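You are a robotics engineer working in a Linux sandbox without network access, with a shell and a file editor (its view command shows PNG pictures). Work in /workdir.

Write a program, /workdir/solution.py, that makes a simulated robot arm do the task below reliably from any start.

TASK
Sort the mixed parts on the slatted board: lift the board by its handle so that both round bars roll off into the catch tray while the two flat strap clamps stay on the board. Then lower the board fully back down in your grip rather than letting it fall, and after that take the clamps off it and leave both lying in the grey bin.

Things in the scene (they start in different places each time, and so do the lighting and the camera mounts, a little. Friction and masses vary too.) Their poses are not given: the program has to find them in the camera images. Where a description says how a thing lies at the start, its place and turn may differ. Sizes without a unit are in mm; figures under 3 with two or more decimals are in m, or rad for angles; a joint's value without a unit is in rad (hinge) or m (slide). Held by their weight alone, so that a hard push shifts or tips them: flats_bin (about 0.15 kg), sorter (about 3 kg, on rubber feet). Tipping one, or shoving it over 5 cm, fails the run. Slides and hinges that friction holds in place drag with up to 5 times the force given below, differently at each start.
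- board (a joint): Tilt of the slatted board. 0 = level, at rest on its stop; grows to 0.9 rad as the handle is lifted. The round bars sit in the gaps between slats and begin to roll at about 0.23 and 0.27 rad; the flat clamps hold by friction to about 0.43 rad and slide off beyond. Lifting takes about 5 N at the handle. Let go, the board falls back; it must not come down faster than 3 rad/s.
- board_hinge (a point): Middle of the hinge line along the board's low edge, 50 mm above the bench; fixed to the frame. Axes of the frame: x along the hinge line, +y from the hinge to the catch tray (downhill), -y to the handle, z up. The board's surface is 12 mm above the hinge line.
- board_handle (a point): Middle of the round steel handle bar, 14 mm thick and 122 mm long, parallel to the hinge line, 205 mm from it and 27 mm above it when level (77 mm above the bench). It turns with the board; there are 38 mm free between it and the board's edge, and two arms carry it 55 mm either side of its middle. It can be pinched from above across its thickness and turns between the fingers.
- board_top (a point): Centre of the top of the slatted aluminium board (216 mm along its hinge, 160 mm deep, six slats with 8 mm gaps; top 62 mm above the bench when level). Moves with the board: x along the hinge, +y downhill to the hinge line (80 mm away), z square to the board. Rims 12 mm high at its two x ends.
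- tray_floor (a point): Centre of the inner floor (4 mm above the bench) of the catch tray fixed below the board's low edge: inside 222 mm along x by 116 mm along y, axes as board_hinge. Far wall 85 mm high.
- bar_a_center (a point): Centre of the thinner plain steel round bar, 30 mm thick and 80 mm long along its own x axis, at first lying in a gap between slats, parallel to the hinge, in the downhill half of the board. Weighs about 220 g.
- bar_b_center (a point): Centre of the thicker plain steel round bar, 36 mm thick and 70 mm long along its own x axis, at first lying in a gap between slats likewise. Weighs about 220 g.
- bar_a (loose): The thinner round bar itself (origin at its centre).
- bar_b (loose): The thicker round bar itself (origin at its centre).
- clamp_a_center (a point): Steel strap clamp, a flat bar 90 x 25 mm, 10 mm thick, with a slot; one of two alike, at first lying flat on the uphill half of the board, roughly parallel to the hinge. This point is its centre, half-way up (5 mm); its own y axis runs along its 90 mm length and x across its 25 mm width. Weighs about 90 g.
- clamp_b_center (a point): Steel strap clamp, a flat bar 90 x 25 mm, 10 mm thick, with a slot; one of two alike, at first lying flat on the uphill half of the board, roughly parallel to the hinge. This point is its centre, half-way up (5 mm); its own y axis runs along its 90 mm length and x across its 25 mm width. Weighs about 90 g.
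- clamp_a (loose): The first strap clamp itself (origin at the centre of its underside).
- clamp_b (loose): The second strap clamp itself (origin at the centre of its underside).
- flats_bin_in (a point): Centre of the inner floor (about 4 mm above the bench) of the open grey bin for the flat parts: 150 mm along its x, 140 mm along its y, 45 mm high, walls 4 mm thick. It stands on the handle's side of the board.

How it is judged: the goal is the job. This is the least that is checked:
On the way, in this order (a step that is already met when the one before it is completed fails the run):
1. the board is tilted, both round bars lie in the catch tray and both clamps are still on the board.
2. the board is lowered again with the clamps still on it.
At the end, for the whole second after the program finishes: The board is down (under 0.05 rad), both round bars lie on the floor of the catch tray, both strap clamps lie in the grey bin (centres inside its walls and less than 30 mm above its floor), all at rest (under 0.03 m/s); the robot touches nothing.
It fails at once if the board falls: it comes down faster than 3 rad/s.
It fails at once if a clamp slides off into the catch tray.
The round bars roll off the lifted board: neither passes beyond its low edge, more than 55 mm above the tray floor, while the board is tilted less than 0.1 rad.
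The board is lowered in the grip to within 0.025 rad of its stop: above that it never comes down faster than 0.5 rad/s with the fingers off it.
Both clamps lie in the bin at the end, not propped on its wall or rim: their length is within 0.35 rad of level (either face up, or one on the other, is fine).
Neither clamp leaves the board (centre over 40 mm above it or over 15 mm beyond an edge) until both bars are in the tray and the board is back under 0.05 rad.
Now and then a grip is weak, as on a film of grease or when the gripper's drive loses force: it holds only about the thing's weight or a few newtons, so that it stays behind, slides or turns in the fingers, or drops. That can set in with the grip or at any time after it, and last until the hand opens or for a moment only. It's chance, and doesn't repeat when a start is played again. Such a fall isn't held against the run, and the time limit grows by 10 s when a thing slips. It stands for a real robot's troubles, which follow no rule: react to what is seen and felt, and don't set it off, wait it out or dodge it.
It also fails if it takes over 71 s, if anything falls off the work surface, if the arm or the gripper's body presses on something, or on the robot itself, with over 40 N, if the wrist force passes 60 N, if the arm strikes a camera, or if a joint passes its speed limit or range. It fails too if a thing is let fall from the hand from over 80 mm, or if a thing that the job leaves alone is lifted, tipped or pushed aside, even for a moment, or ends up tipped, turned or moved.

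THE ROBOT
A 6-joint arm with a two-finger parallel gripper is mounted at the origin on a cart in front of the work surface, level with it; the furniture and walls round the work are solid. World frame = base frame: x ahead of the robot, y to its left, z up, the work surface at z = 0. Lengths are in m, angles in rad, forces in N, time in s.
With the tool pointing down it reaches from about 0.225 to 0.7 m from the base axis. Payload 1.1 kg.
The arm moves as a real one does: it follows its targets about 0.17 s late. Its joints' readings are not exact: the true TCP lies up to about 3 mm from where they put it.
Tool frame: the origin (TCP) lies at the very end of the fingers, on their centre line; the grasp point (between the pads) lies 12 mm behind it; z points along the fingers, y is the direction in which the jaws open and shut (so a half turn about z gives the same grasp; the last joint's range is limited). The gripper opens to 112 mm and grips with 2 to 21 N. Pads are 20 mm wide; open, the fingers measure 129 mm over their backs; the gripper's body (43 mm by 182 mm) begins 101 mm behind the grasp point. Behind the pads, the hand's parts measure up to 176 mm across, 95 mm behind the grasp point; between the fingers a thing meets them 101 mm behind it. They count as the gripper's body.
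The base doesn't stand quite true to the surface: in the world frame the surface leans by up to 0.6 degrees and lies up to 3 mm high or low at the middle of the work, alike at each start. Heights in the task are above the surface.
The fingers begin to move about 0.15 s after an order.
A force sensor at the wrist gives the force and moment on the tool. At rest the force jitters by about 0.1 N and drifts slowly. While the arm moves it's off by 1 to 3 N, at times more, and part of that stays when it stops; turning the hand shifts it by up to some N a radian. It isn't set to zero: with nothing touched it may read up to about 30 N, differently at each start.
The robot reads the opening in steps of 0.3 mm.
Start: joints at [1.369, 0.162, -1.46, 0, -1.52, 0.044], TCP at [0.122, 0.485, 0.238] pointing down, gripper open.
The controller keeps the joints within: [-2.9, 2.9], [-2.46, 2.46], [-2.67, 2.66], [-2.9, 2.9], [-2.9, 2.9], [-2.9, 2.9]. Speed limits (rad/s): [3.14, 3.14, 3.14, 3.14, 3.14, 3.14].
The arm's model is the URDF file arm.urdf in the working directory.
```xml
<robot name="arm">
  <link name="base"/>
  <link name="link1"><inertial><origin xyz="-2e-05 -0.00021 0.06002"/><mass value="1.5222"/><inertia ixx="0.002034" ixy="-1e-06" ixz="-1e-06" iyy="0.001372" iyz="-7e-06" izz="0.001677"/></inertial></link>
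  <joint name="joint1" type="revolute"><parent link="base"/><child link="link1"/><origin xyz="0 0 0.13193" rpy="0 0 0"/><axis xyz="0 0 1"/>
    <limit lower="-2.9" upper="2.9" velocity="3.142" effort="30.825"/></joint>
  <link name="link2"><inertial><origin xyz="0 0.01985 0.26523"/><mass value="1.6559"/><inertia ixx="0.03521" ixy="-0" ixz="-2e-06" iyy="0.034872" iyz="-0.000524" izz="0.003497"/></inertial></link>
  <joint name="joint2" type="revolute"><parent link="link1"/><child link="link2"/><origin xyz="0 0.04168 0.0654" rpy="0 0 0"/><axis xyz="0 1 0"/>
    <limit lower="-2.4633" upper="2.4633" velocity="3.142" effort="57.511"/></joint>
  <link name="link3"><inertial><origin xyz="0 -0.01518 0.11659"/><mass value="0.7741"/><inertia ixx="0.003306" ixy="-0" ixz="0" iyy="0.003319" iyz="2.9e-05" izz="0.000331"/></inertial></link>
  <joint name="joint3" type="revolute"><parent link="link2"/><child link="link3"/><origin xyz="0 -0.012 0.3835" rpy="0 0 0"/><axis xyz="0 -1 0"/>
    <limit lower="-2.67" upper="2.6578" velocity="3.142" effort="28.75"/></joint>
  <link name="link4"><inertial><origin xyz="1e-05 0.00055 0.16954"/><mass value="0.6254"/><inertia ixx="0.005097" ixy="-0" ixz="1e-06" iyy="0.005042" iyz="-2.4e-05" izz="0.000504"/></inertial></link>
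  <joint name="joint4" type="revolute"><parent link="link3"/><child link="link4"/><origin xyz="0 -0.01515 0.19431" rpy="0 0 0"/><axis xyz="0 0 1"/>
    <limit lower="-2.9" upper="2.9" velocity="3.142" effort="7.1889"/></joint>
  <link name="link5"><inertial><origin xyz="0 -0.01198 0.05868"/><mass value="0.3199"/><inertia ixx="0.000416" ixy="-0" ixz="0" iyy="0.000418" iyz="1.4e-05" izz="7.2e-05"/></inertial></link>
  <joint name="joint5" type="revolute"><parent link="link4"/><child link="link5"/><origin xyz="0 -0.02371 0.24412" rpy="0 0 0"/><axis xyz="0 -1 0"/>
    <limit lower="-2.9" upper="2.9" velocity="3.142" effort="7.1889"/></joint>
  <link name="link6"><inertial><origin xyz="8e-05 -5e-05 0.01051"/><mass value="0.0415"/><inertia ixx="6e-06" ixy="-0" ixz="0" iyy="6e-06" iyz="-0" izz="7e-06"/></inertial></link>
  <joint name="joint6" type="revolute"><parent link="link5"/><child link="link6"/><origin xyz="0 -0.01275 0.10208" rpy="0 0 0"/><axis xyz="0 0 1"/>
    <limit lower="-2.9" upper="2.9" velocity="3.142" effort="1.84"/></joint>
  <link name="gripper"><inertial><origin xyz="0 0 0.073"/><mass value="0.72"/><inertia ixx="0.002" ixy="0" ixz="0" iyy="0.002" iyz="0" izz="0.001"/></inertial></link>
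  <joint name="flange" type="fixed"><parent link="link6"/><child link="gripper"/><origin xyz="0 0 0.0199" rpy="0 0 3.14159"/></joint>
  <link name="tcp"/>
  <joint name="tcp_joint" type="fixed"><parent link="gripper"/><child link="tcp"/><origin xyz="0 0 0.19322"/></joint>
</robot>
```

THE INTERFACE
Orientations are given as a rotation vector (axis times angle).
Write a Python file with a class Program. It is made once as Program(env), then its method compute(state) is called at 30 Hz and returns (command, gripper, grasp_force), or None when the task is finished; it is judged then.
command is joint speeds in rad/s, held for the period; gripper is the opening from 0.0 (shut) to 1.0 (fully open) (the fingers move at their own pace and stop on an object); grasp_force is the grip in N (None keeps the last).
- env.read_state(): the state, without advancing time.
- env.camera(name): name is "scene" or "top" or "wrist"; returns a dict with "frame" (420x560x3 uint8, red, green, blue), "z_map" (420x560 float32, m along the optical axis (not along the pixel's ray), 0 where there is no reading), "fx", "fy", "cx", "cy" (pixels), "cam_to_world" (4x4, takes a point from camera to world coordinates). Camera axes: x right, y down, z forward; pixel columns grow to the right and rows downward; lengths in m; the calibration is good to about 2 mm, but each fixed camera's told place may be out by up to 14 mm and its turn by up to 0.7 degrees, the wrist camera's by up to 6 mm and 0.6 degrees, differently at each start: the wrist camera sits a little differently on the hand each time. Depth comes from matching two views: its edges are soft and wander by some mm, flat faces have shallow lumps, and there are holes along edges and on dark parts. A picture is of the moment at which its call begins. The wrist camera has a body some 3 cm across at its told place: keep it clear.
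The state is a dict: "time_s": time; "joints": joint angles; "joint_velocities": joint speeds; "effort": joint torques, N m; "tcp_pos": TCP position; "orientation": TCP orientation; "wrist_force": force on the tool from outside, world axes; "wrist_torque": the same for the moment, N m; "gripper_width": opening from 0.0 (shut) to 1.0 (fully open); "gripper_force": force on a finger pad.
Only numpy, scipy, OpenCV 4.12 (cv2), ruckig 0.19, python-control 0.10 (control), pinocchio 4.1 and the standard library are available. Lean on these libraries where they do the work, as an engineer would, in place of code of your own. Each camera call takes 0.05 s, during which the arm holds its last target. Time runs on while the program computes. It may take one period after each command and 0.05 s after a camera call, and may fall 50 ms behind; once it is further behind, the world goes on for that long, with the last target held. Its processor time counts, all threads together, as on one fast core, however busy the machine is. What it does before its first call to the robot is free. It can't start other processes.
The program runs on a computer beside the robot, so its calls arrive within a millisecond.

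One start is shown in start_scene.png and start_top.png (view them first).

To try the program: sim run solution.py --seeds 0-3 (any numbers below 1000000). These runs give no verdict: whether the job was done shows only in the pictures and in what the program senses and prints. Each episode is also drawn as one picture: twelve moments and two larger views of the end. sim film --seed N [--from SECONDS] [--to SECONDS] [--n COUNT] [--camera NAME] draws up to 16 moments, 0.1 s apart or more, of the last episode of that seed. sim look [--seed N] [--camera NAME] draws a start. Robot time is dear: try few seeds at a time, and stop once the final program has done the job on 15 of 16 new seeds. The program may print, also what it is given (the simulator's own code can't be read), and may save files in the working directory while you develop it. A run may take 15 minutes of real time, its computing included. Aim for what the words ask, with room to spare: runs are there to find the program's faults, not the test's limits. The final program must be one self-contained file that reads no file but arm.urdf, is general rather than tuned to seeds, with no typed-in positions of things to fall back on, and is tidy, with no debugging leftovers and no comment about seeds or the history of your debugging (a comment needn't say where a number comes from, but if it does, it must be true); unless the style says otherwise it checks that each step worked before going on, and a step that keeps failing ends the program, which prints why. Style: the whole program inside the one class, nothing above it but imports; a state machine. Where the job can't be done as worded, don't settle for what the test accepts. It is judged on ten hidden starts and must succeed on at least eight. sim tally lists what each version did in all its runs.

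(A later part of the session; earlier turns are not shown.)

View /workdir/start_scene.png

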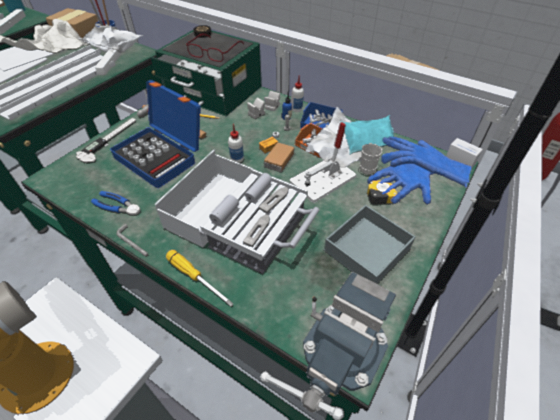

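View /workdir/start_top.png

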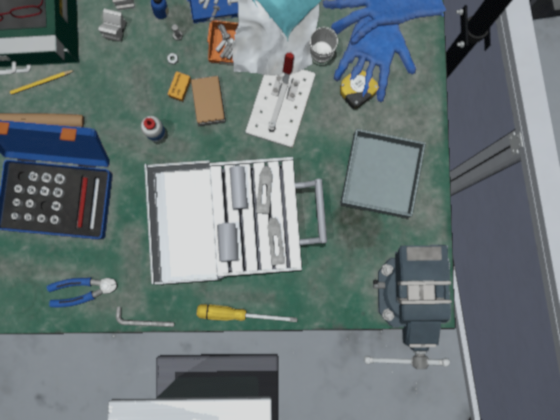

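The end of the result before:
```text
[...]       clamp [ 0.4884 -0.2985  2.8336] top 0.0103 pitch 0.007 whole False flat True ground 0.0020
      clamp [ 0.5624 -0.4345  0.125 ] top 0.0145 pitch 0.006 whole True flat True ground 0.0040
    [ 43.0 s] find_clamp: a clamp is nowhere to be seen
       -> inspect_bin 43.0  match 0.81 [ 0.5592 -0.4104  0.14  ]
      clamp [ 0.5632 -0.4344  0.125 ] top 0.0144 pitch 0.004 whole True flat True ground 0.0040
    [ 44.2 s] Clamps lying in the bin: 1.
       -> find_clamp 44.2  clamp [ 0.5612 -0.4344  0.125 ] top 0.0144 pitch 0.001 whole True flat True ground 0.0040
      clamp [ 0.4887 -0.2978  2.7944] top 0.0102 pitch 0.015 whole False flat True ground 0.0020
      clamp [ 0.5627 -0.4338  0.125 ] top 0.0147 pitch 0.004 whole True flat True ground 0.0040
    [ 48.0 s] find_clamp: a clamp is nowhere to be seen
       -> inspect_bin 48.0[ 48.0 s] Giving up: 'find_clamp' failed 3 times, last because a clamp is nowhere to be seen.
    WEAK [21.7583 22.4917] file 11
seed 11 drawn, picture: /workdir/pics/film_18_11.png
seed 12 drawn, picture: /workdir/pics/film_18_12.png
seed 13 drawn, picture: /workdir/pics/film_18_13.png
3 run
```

```bash
cd /workdir; python3 dev/rep.py 9 >/dev/null; cp m.png m0.png; python3 dev/rep.py 11 > /dev/null
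```

View /workdir/m0.png

View /workdir/m.png

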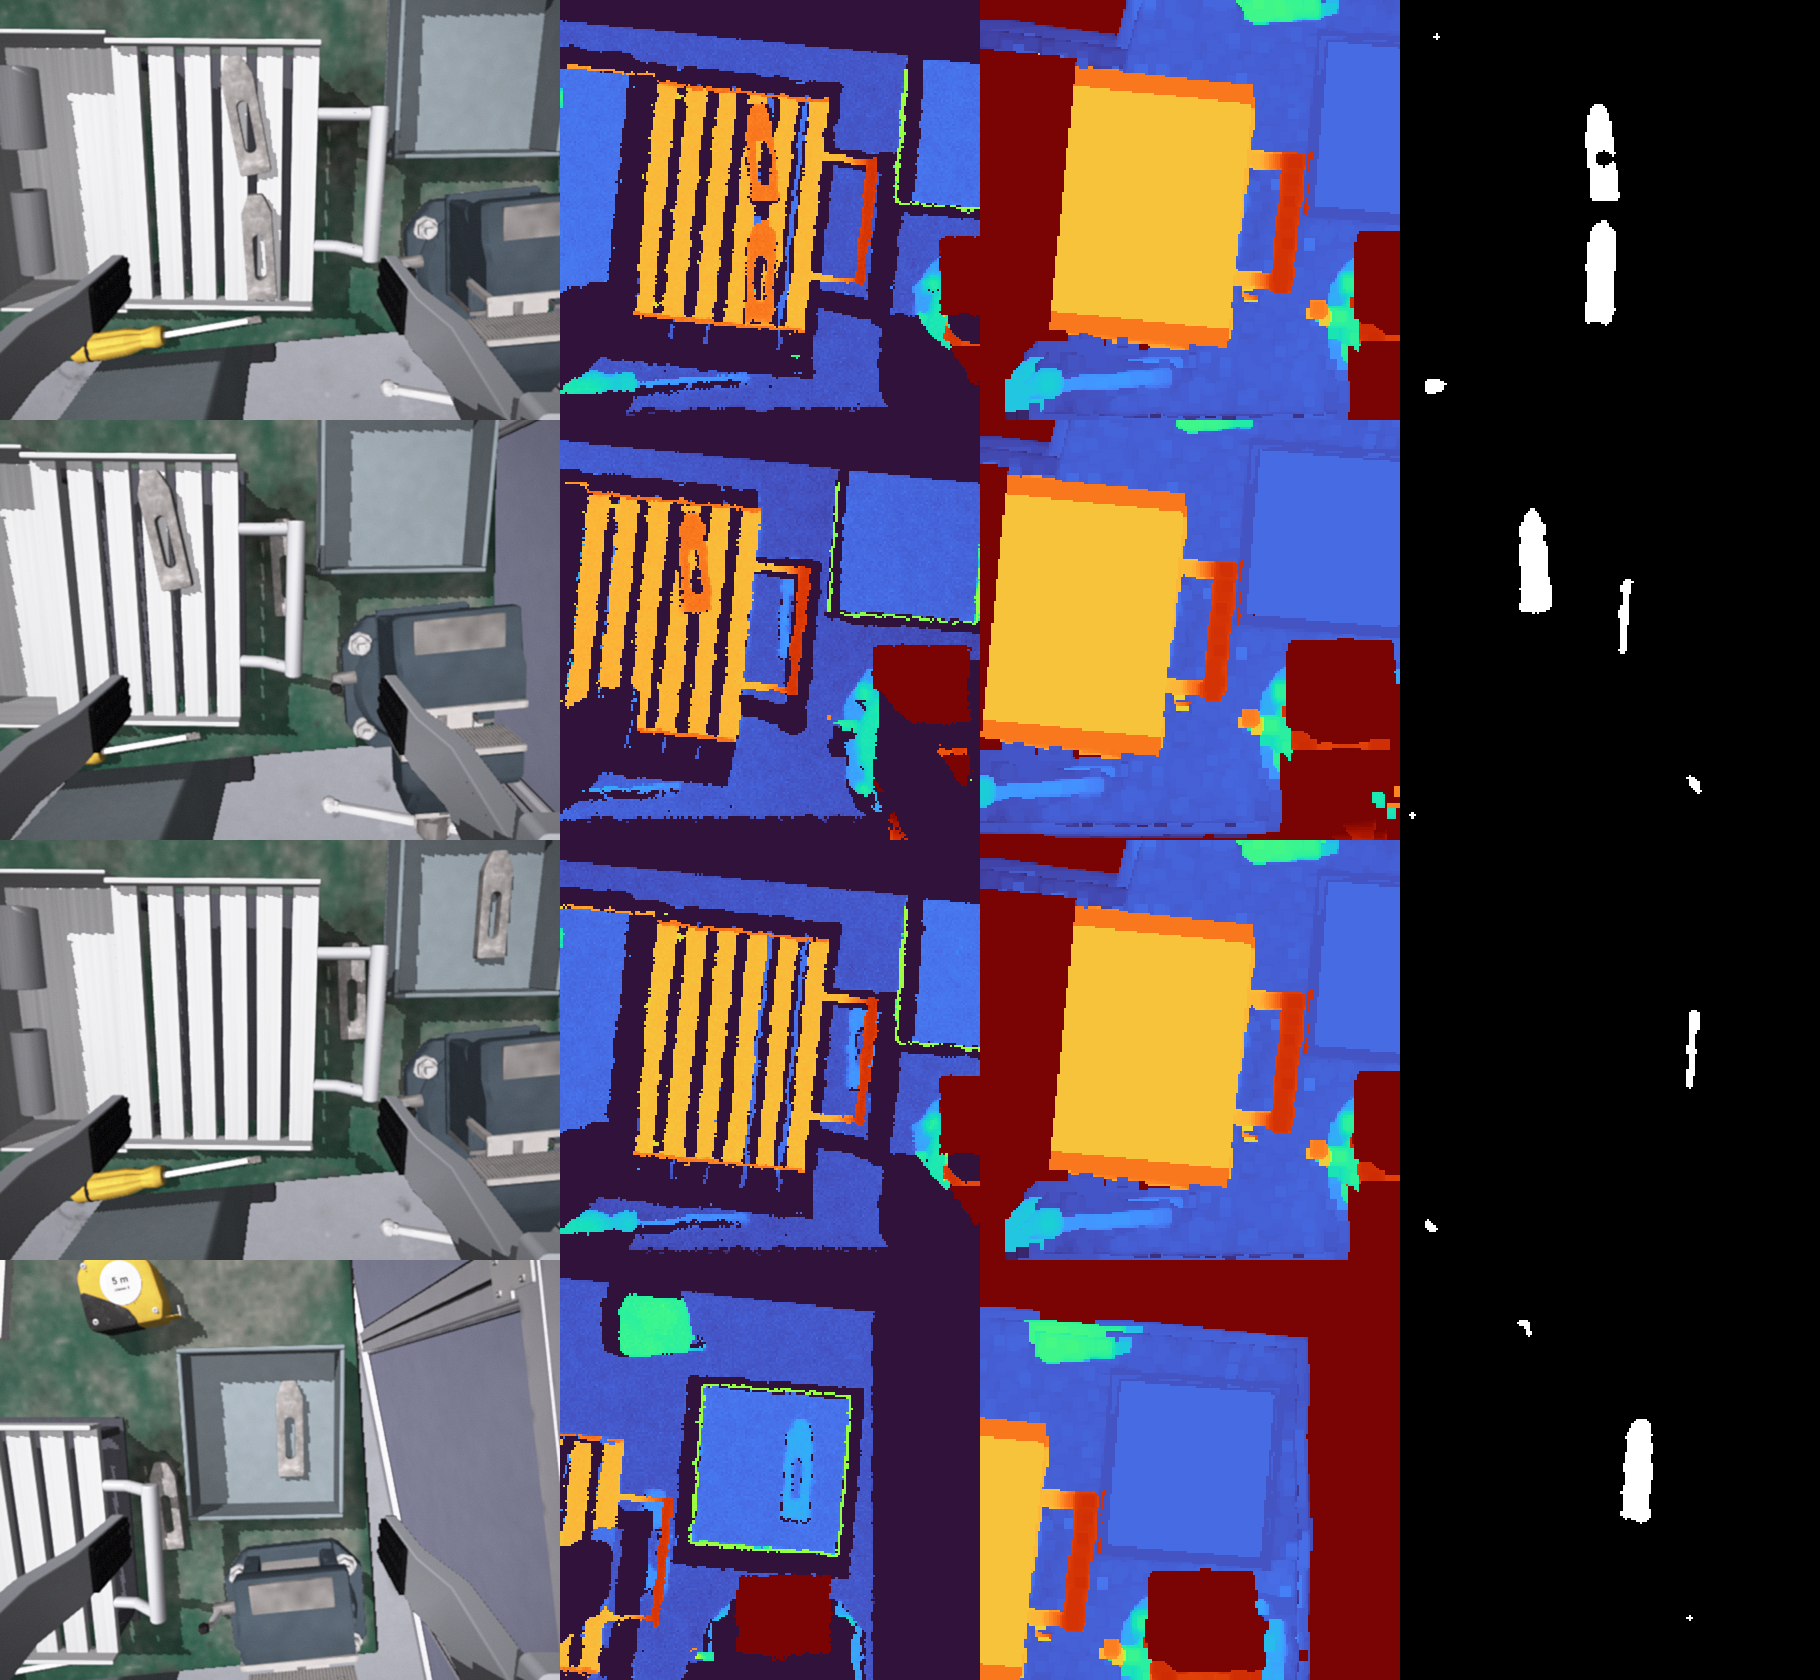

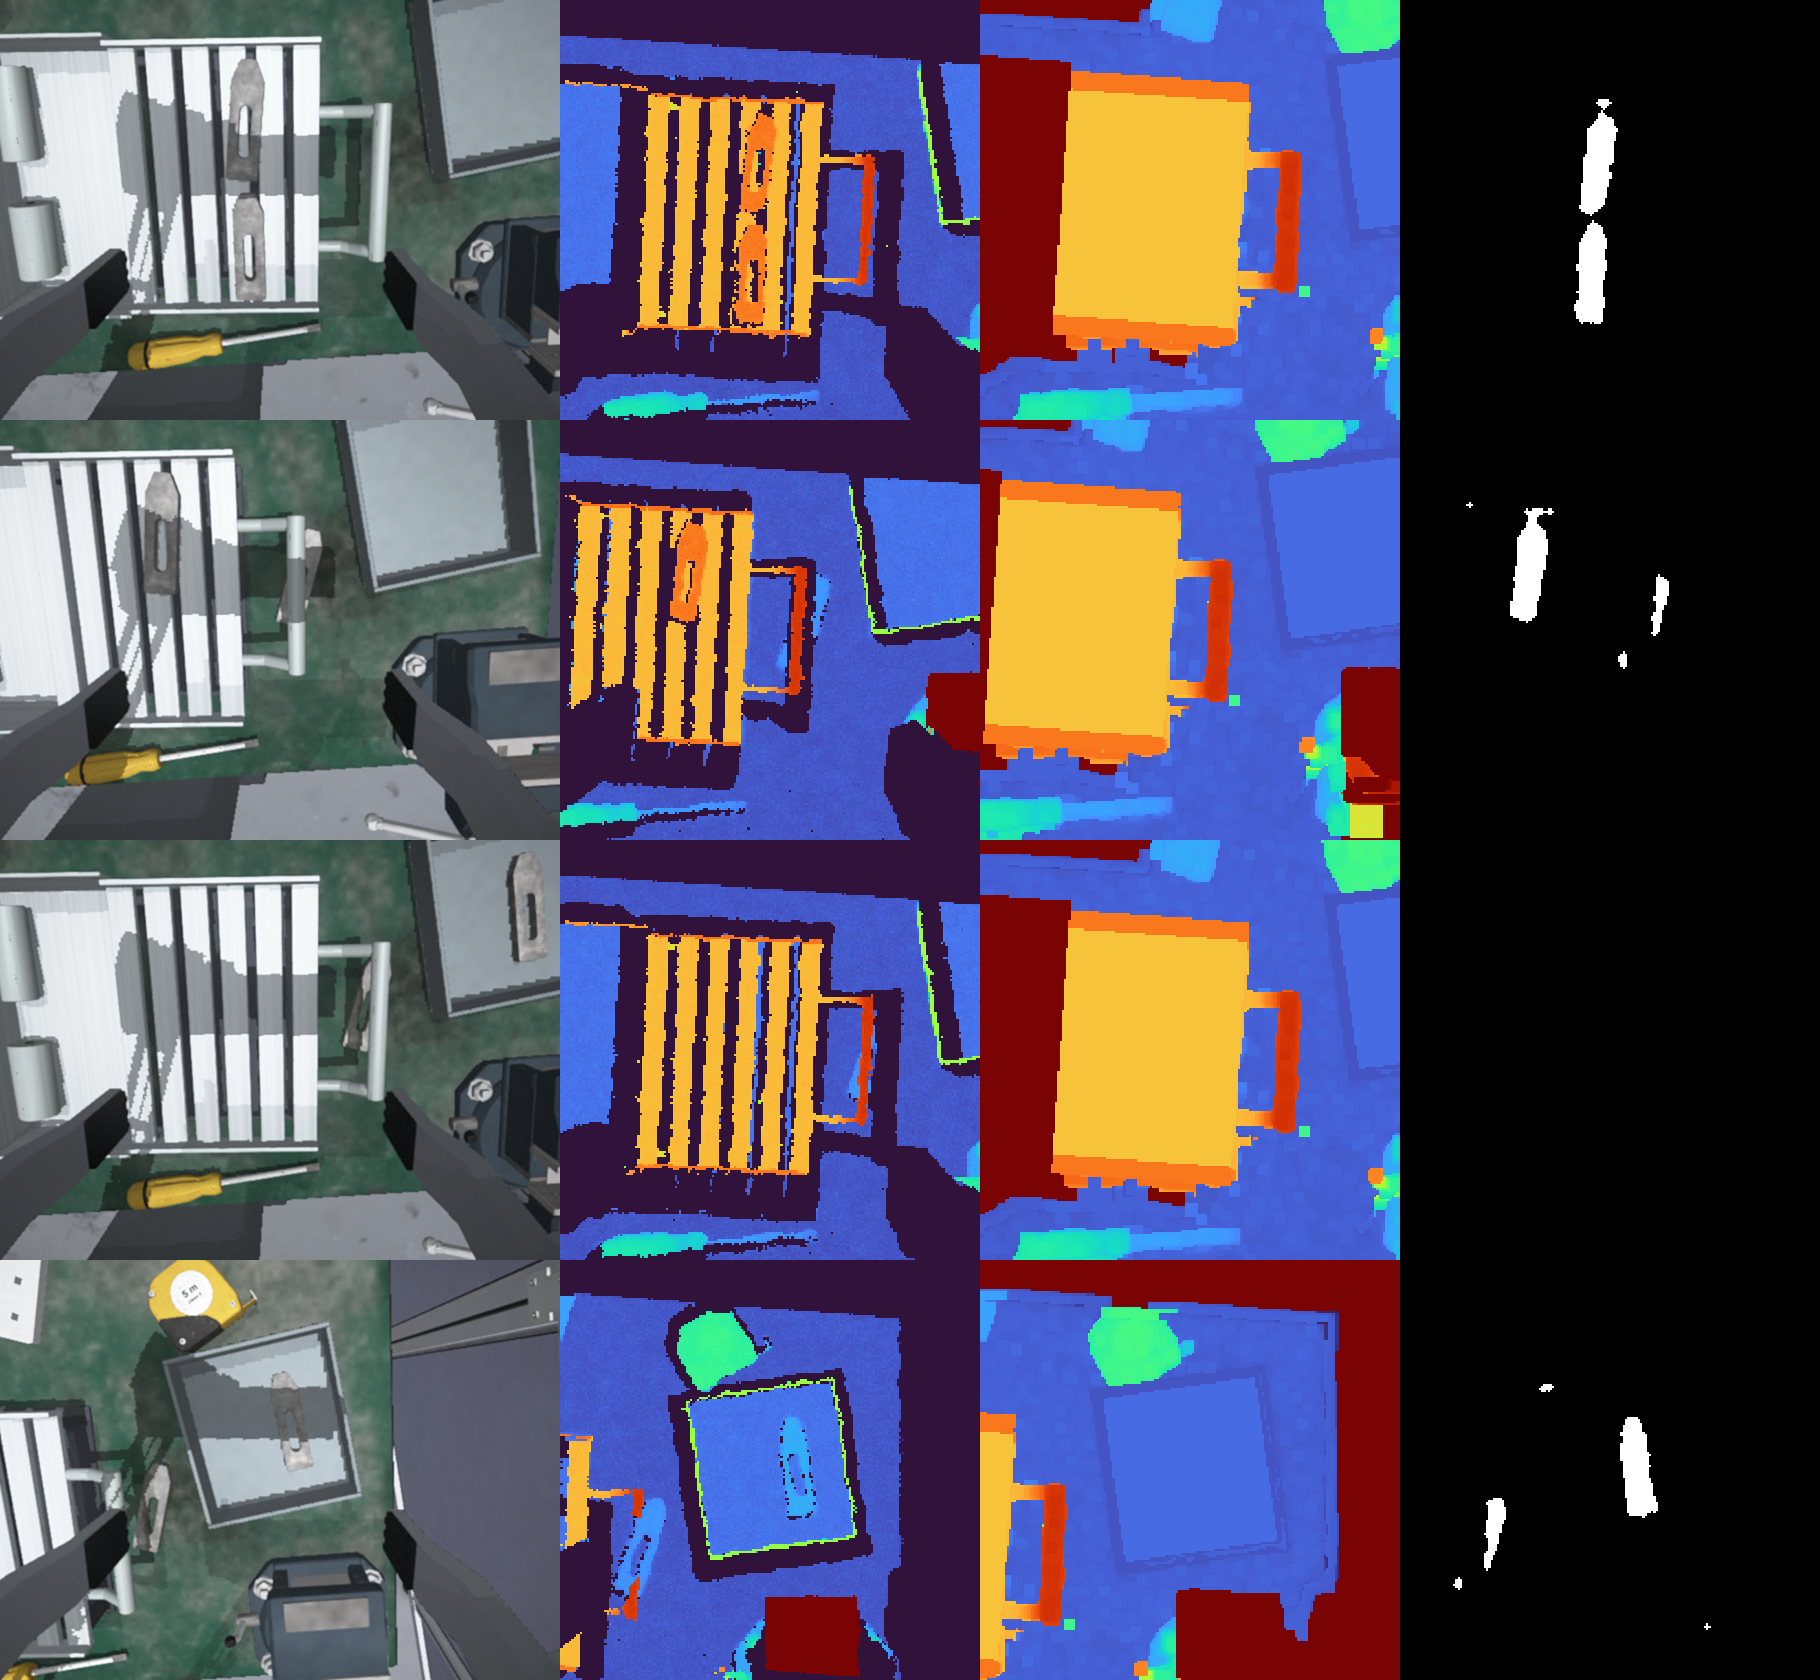

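```bash
cd /workdir; cat > dev/mis.txt <<'E'
Wrapped=Program
class Program(Wrapped):
    did=False
    def plan_release(s):
        f=super().plan_release();print('  release',f)
        if not s.did and s.binned==N-1:
            s.did=True;m=np.r_[s.bin[:2],s.hand_yaw(s.bin[:2],f[2])];print('INJECT misplace')
            s.mis=True
            return np.r_[s.to_world(m,OFF),m[2]+DY]
        return f
    def place(s):
        if getattr(s,'mis',False):
            s.mis=False
            yield from s.move([*s.pose[:2],0.052,s.pose[3]],0.15)
            yield from s.wait(.3)
            yield from s.open_hand(0.032)
            yield from s.move_up(s.carry_z());s.expected+=1
            return 'inspect_bin'
        return (yield from super().place())
E
mk(){ (cat dev/wrap.py; echo "$2"; cat dev/mis.txt) > dev/$1.py; }
mk ma "N=2;OFF=(0,0.089);DY=0"; mk mb "N=2;OFF=(-0.05,0.02);DY=0"
sim run dev/ma.py --seeds 12 | tail -n +14; sim run dev/mb.py --seeds 12 | tail -n +14
```

```text
       -> pick 17.3  touch -2.9 shift [ 0.0017 -0.0009  0.    ]
       -> carry 21.6  release [ 0.5455 -0.4208  0.23  ]
       -> place 23.3  touch -1.2 shift [ 0.0017 -0.0009  0.    ]
       -> inspect_bin 26.2  match 0.81 [ 0.5402 -0.3984  0.23  ]
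      clamp [ 0.5462 -0.4184  0.225 ] top 0.0144 pitch 0.001 whole True flat True ground 0.0040
    [ 27.3 s] Clamps lying in the bin: 1.
       -> find_clamp 27.3  clamp [ 0.5365 -0.1159  0.075 ] top 0.0731 pitch 0.000 whole True flat True ground 0.0620
      grasp (array([ 0.5365, -0.1159,  0.0651,  0.075 ]), 0.042)
       -> pick 28.8  touch 0.0 shift [ 0.0017 -0.0009  0.    ]
       -> carry 32.5  release [ 0.535 -0.376  0.23 ]
    INJECT misplace
       -> place 33.8   -> inspect_bin 35.4  match 0.81 [ 0.5402 -0.3984  0.23  ]
      clamp [ 0.5462 -0.4184  0.25  ] top 0.0146 pitch 0.002 whole True flat True ground 0.0040
      clamp [ 0.5182 -0.3064  0.225 ] top 0.0106 pitch 0.003 whole True flat True ground 0.0023
    [ 36.5 s] Clamps lying in the bin: 1.
    [ 36.5 s] inspect_bin: a clamp did not come to lie in the bin
       -> find_clamp 36.5  clamp [ 0.5204 -0.3006  0.106 ] top 0.0105 pitch 0.006 whole False flat True ground 0.0023
      clamp [ 0.5464 -0.4186  0.25  ] top 0.0146 pitch 0.005 whole True flat True ground 0.0040
      clamp [ 0.5204 -0.3046  0.275 ] top 0.0106 pitch 0.009 whole True flat True ground 0.0023
      grasp (array([ 0.5204, -0.3046,  0.0047, -1.2958]), 0.106)
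       -> pick 39.2  touch -2.0 shift [ 0.0017 -0.0009  0.    ]
       -> carry 44.3  release [ 0.535  -0.376  -1.3408]
       -> place 45.2  touch 0.7 shift [ 0.0017 -0.0009  0.    ]
       -> inspect_bin 48.0  match 0.77 [ 0.5402 -0.3984  0.23  ]
      clamp [ 0.5362 -0.3784  0.2   ] top 0.0146 pitch 0.003 whole True flat True ground 0.0040
      clamp [ 0.5462 -0.4184  0.225 ] top 0.0144 pitch 0.001 whole True flat True ground 0.0040
    [ 49.5 s] Clamps lying in the bin: 2.
       -> done 49.5[ 49.5 s] Done: bars in the tray, board down, both clamps in the bin.
    WEAK None file 12
seed 12 drawn, picture: /workdir/pics/film_19_12.png
1 run
       -> pick 17.3  touch -2.9 shift [ 0.0017 -0.0009  0.    ]
       -> carry 21.6  release [ 0.5455 -0.4208  0.23  ]
       -> place 23.3  touch -1.2 shift [ 0.0017 -0.0009  0.    ]
       -> inspect_bin 26.3  match 0.8 [ 0.5402 -0.3984  0.23  ]
      clamp [ 0.5462 -0.4184  0.25  ] top 0.0145 pitch 0.003 whole True flat True ground 0.0040
    [ 27.3 s] Clamps lying in the bin: 1.
       -> find_clamp 27.3  clamp [ 0.5366 -0.1156  0.075 ] top 0.0730 pitch 0.002 whole True flat True ground 0.0620
      grasp (array([ 0.5366, -0.1156,  0.065 ,  0.075 ]), 0.042)
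       -> pick 28.9  touch 0.1 shift [ 0.0017 -0.0009  0.    ]
       -> carry 32.5  release [ 0.535 -0.376  0.23 ]
    INJECT misplace
       -> place 34.0   -> inspect_bin 35.7  match 0.76 [ 0.5402 -0.3984  0.23  ]
      clamp [ 0.5462 -0.4184  0.225 ] top 0.0144 pitch 0.003 whole True flat True ground 0.0040
      clamp [ 0.4922 -0.3884  0.2403] top 0.0388 pitch 0.619 whole False flat False ground 0.0040
    [ 36.7 s] Clamps lying in the bin: 1.
    [ 36.7 s] inspect_bin: a clamp did not come to lie in the bin
       -> find_clamp 36.7  clamp [ 0.5442 -0.4184  0.225 ] top 0.0145 pitch 0.014 whole True flat True ground 0.0040
      clamp [ 0.4901 -0.3901  0.2308] top 0.0403 pitch 0.626 whole False flat False ground 0.0040
      clamp [ 0.5461 -0.4181  0.225 ] top 0.0145 pitch 0.004 whole True flat True ground 0.0040
      clamp [ 0.4862 -0.3903  0.2496] top 0.0432 pitch 0.622 whole False flat False ground 0.0040
      grasp (array([ 0.4862, -0.3903,  0.0296,  0.2496]), 0.042)
       -> pick 40.6  touch None shift [ 0.0017 -0.0009  0.    ]
       -> carry 44.4  release [ 0.535 -0.376  0.23 ]
       -> place 45.1  touch -3.3 shift [ 0.0017 -0.0009  0.    ]
       -> inspect_bin 48.1  match 0.76 [ 0.5402 -0.3984  0.23  ]
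      clamp [ 0.5282 -0.3784  0.25  ] top 0.0146 pitch 0.002 whole True flat True ground 0.0040
      clamp [ 0.5462 -0.4184  0.25  ] top 0.0145 pitch 0.003 whole True flat True ground 0.0040
    [ 49.2 s] Clamps lying in the bin: 2.
       -> done 49.2[ 49.2 s] Done: bars in the tray, board down, both clamps in the bin.
    WEAK None file 13
seed 12 drawn, picture: /workdir/pics/film_20_12.png
1 run
```

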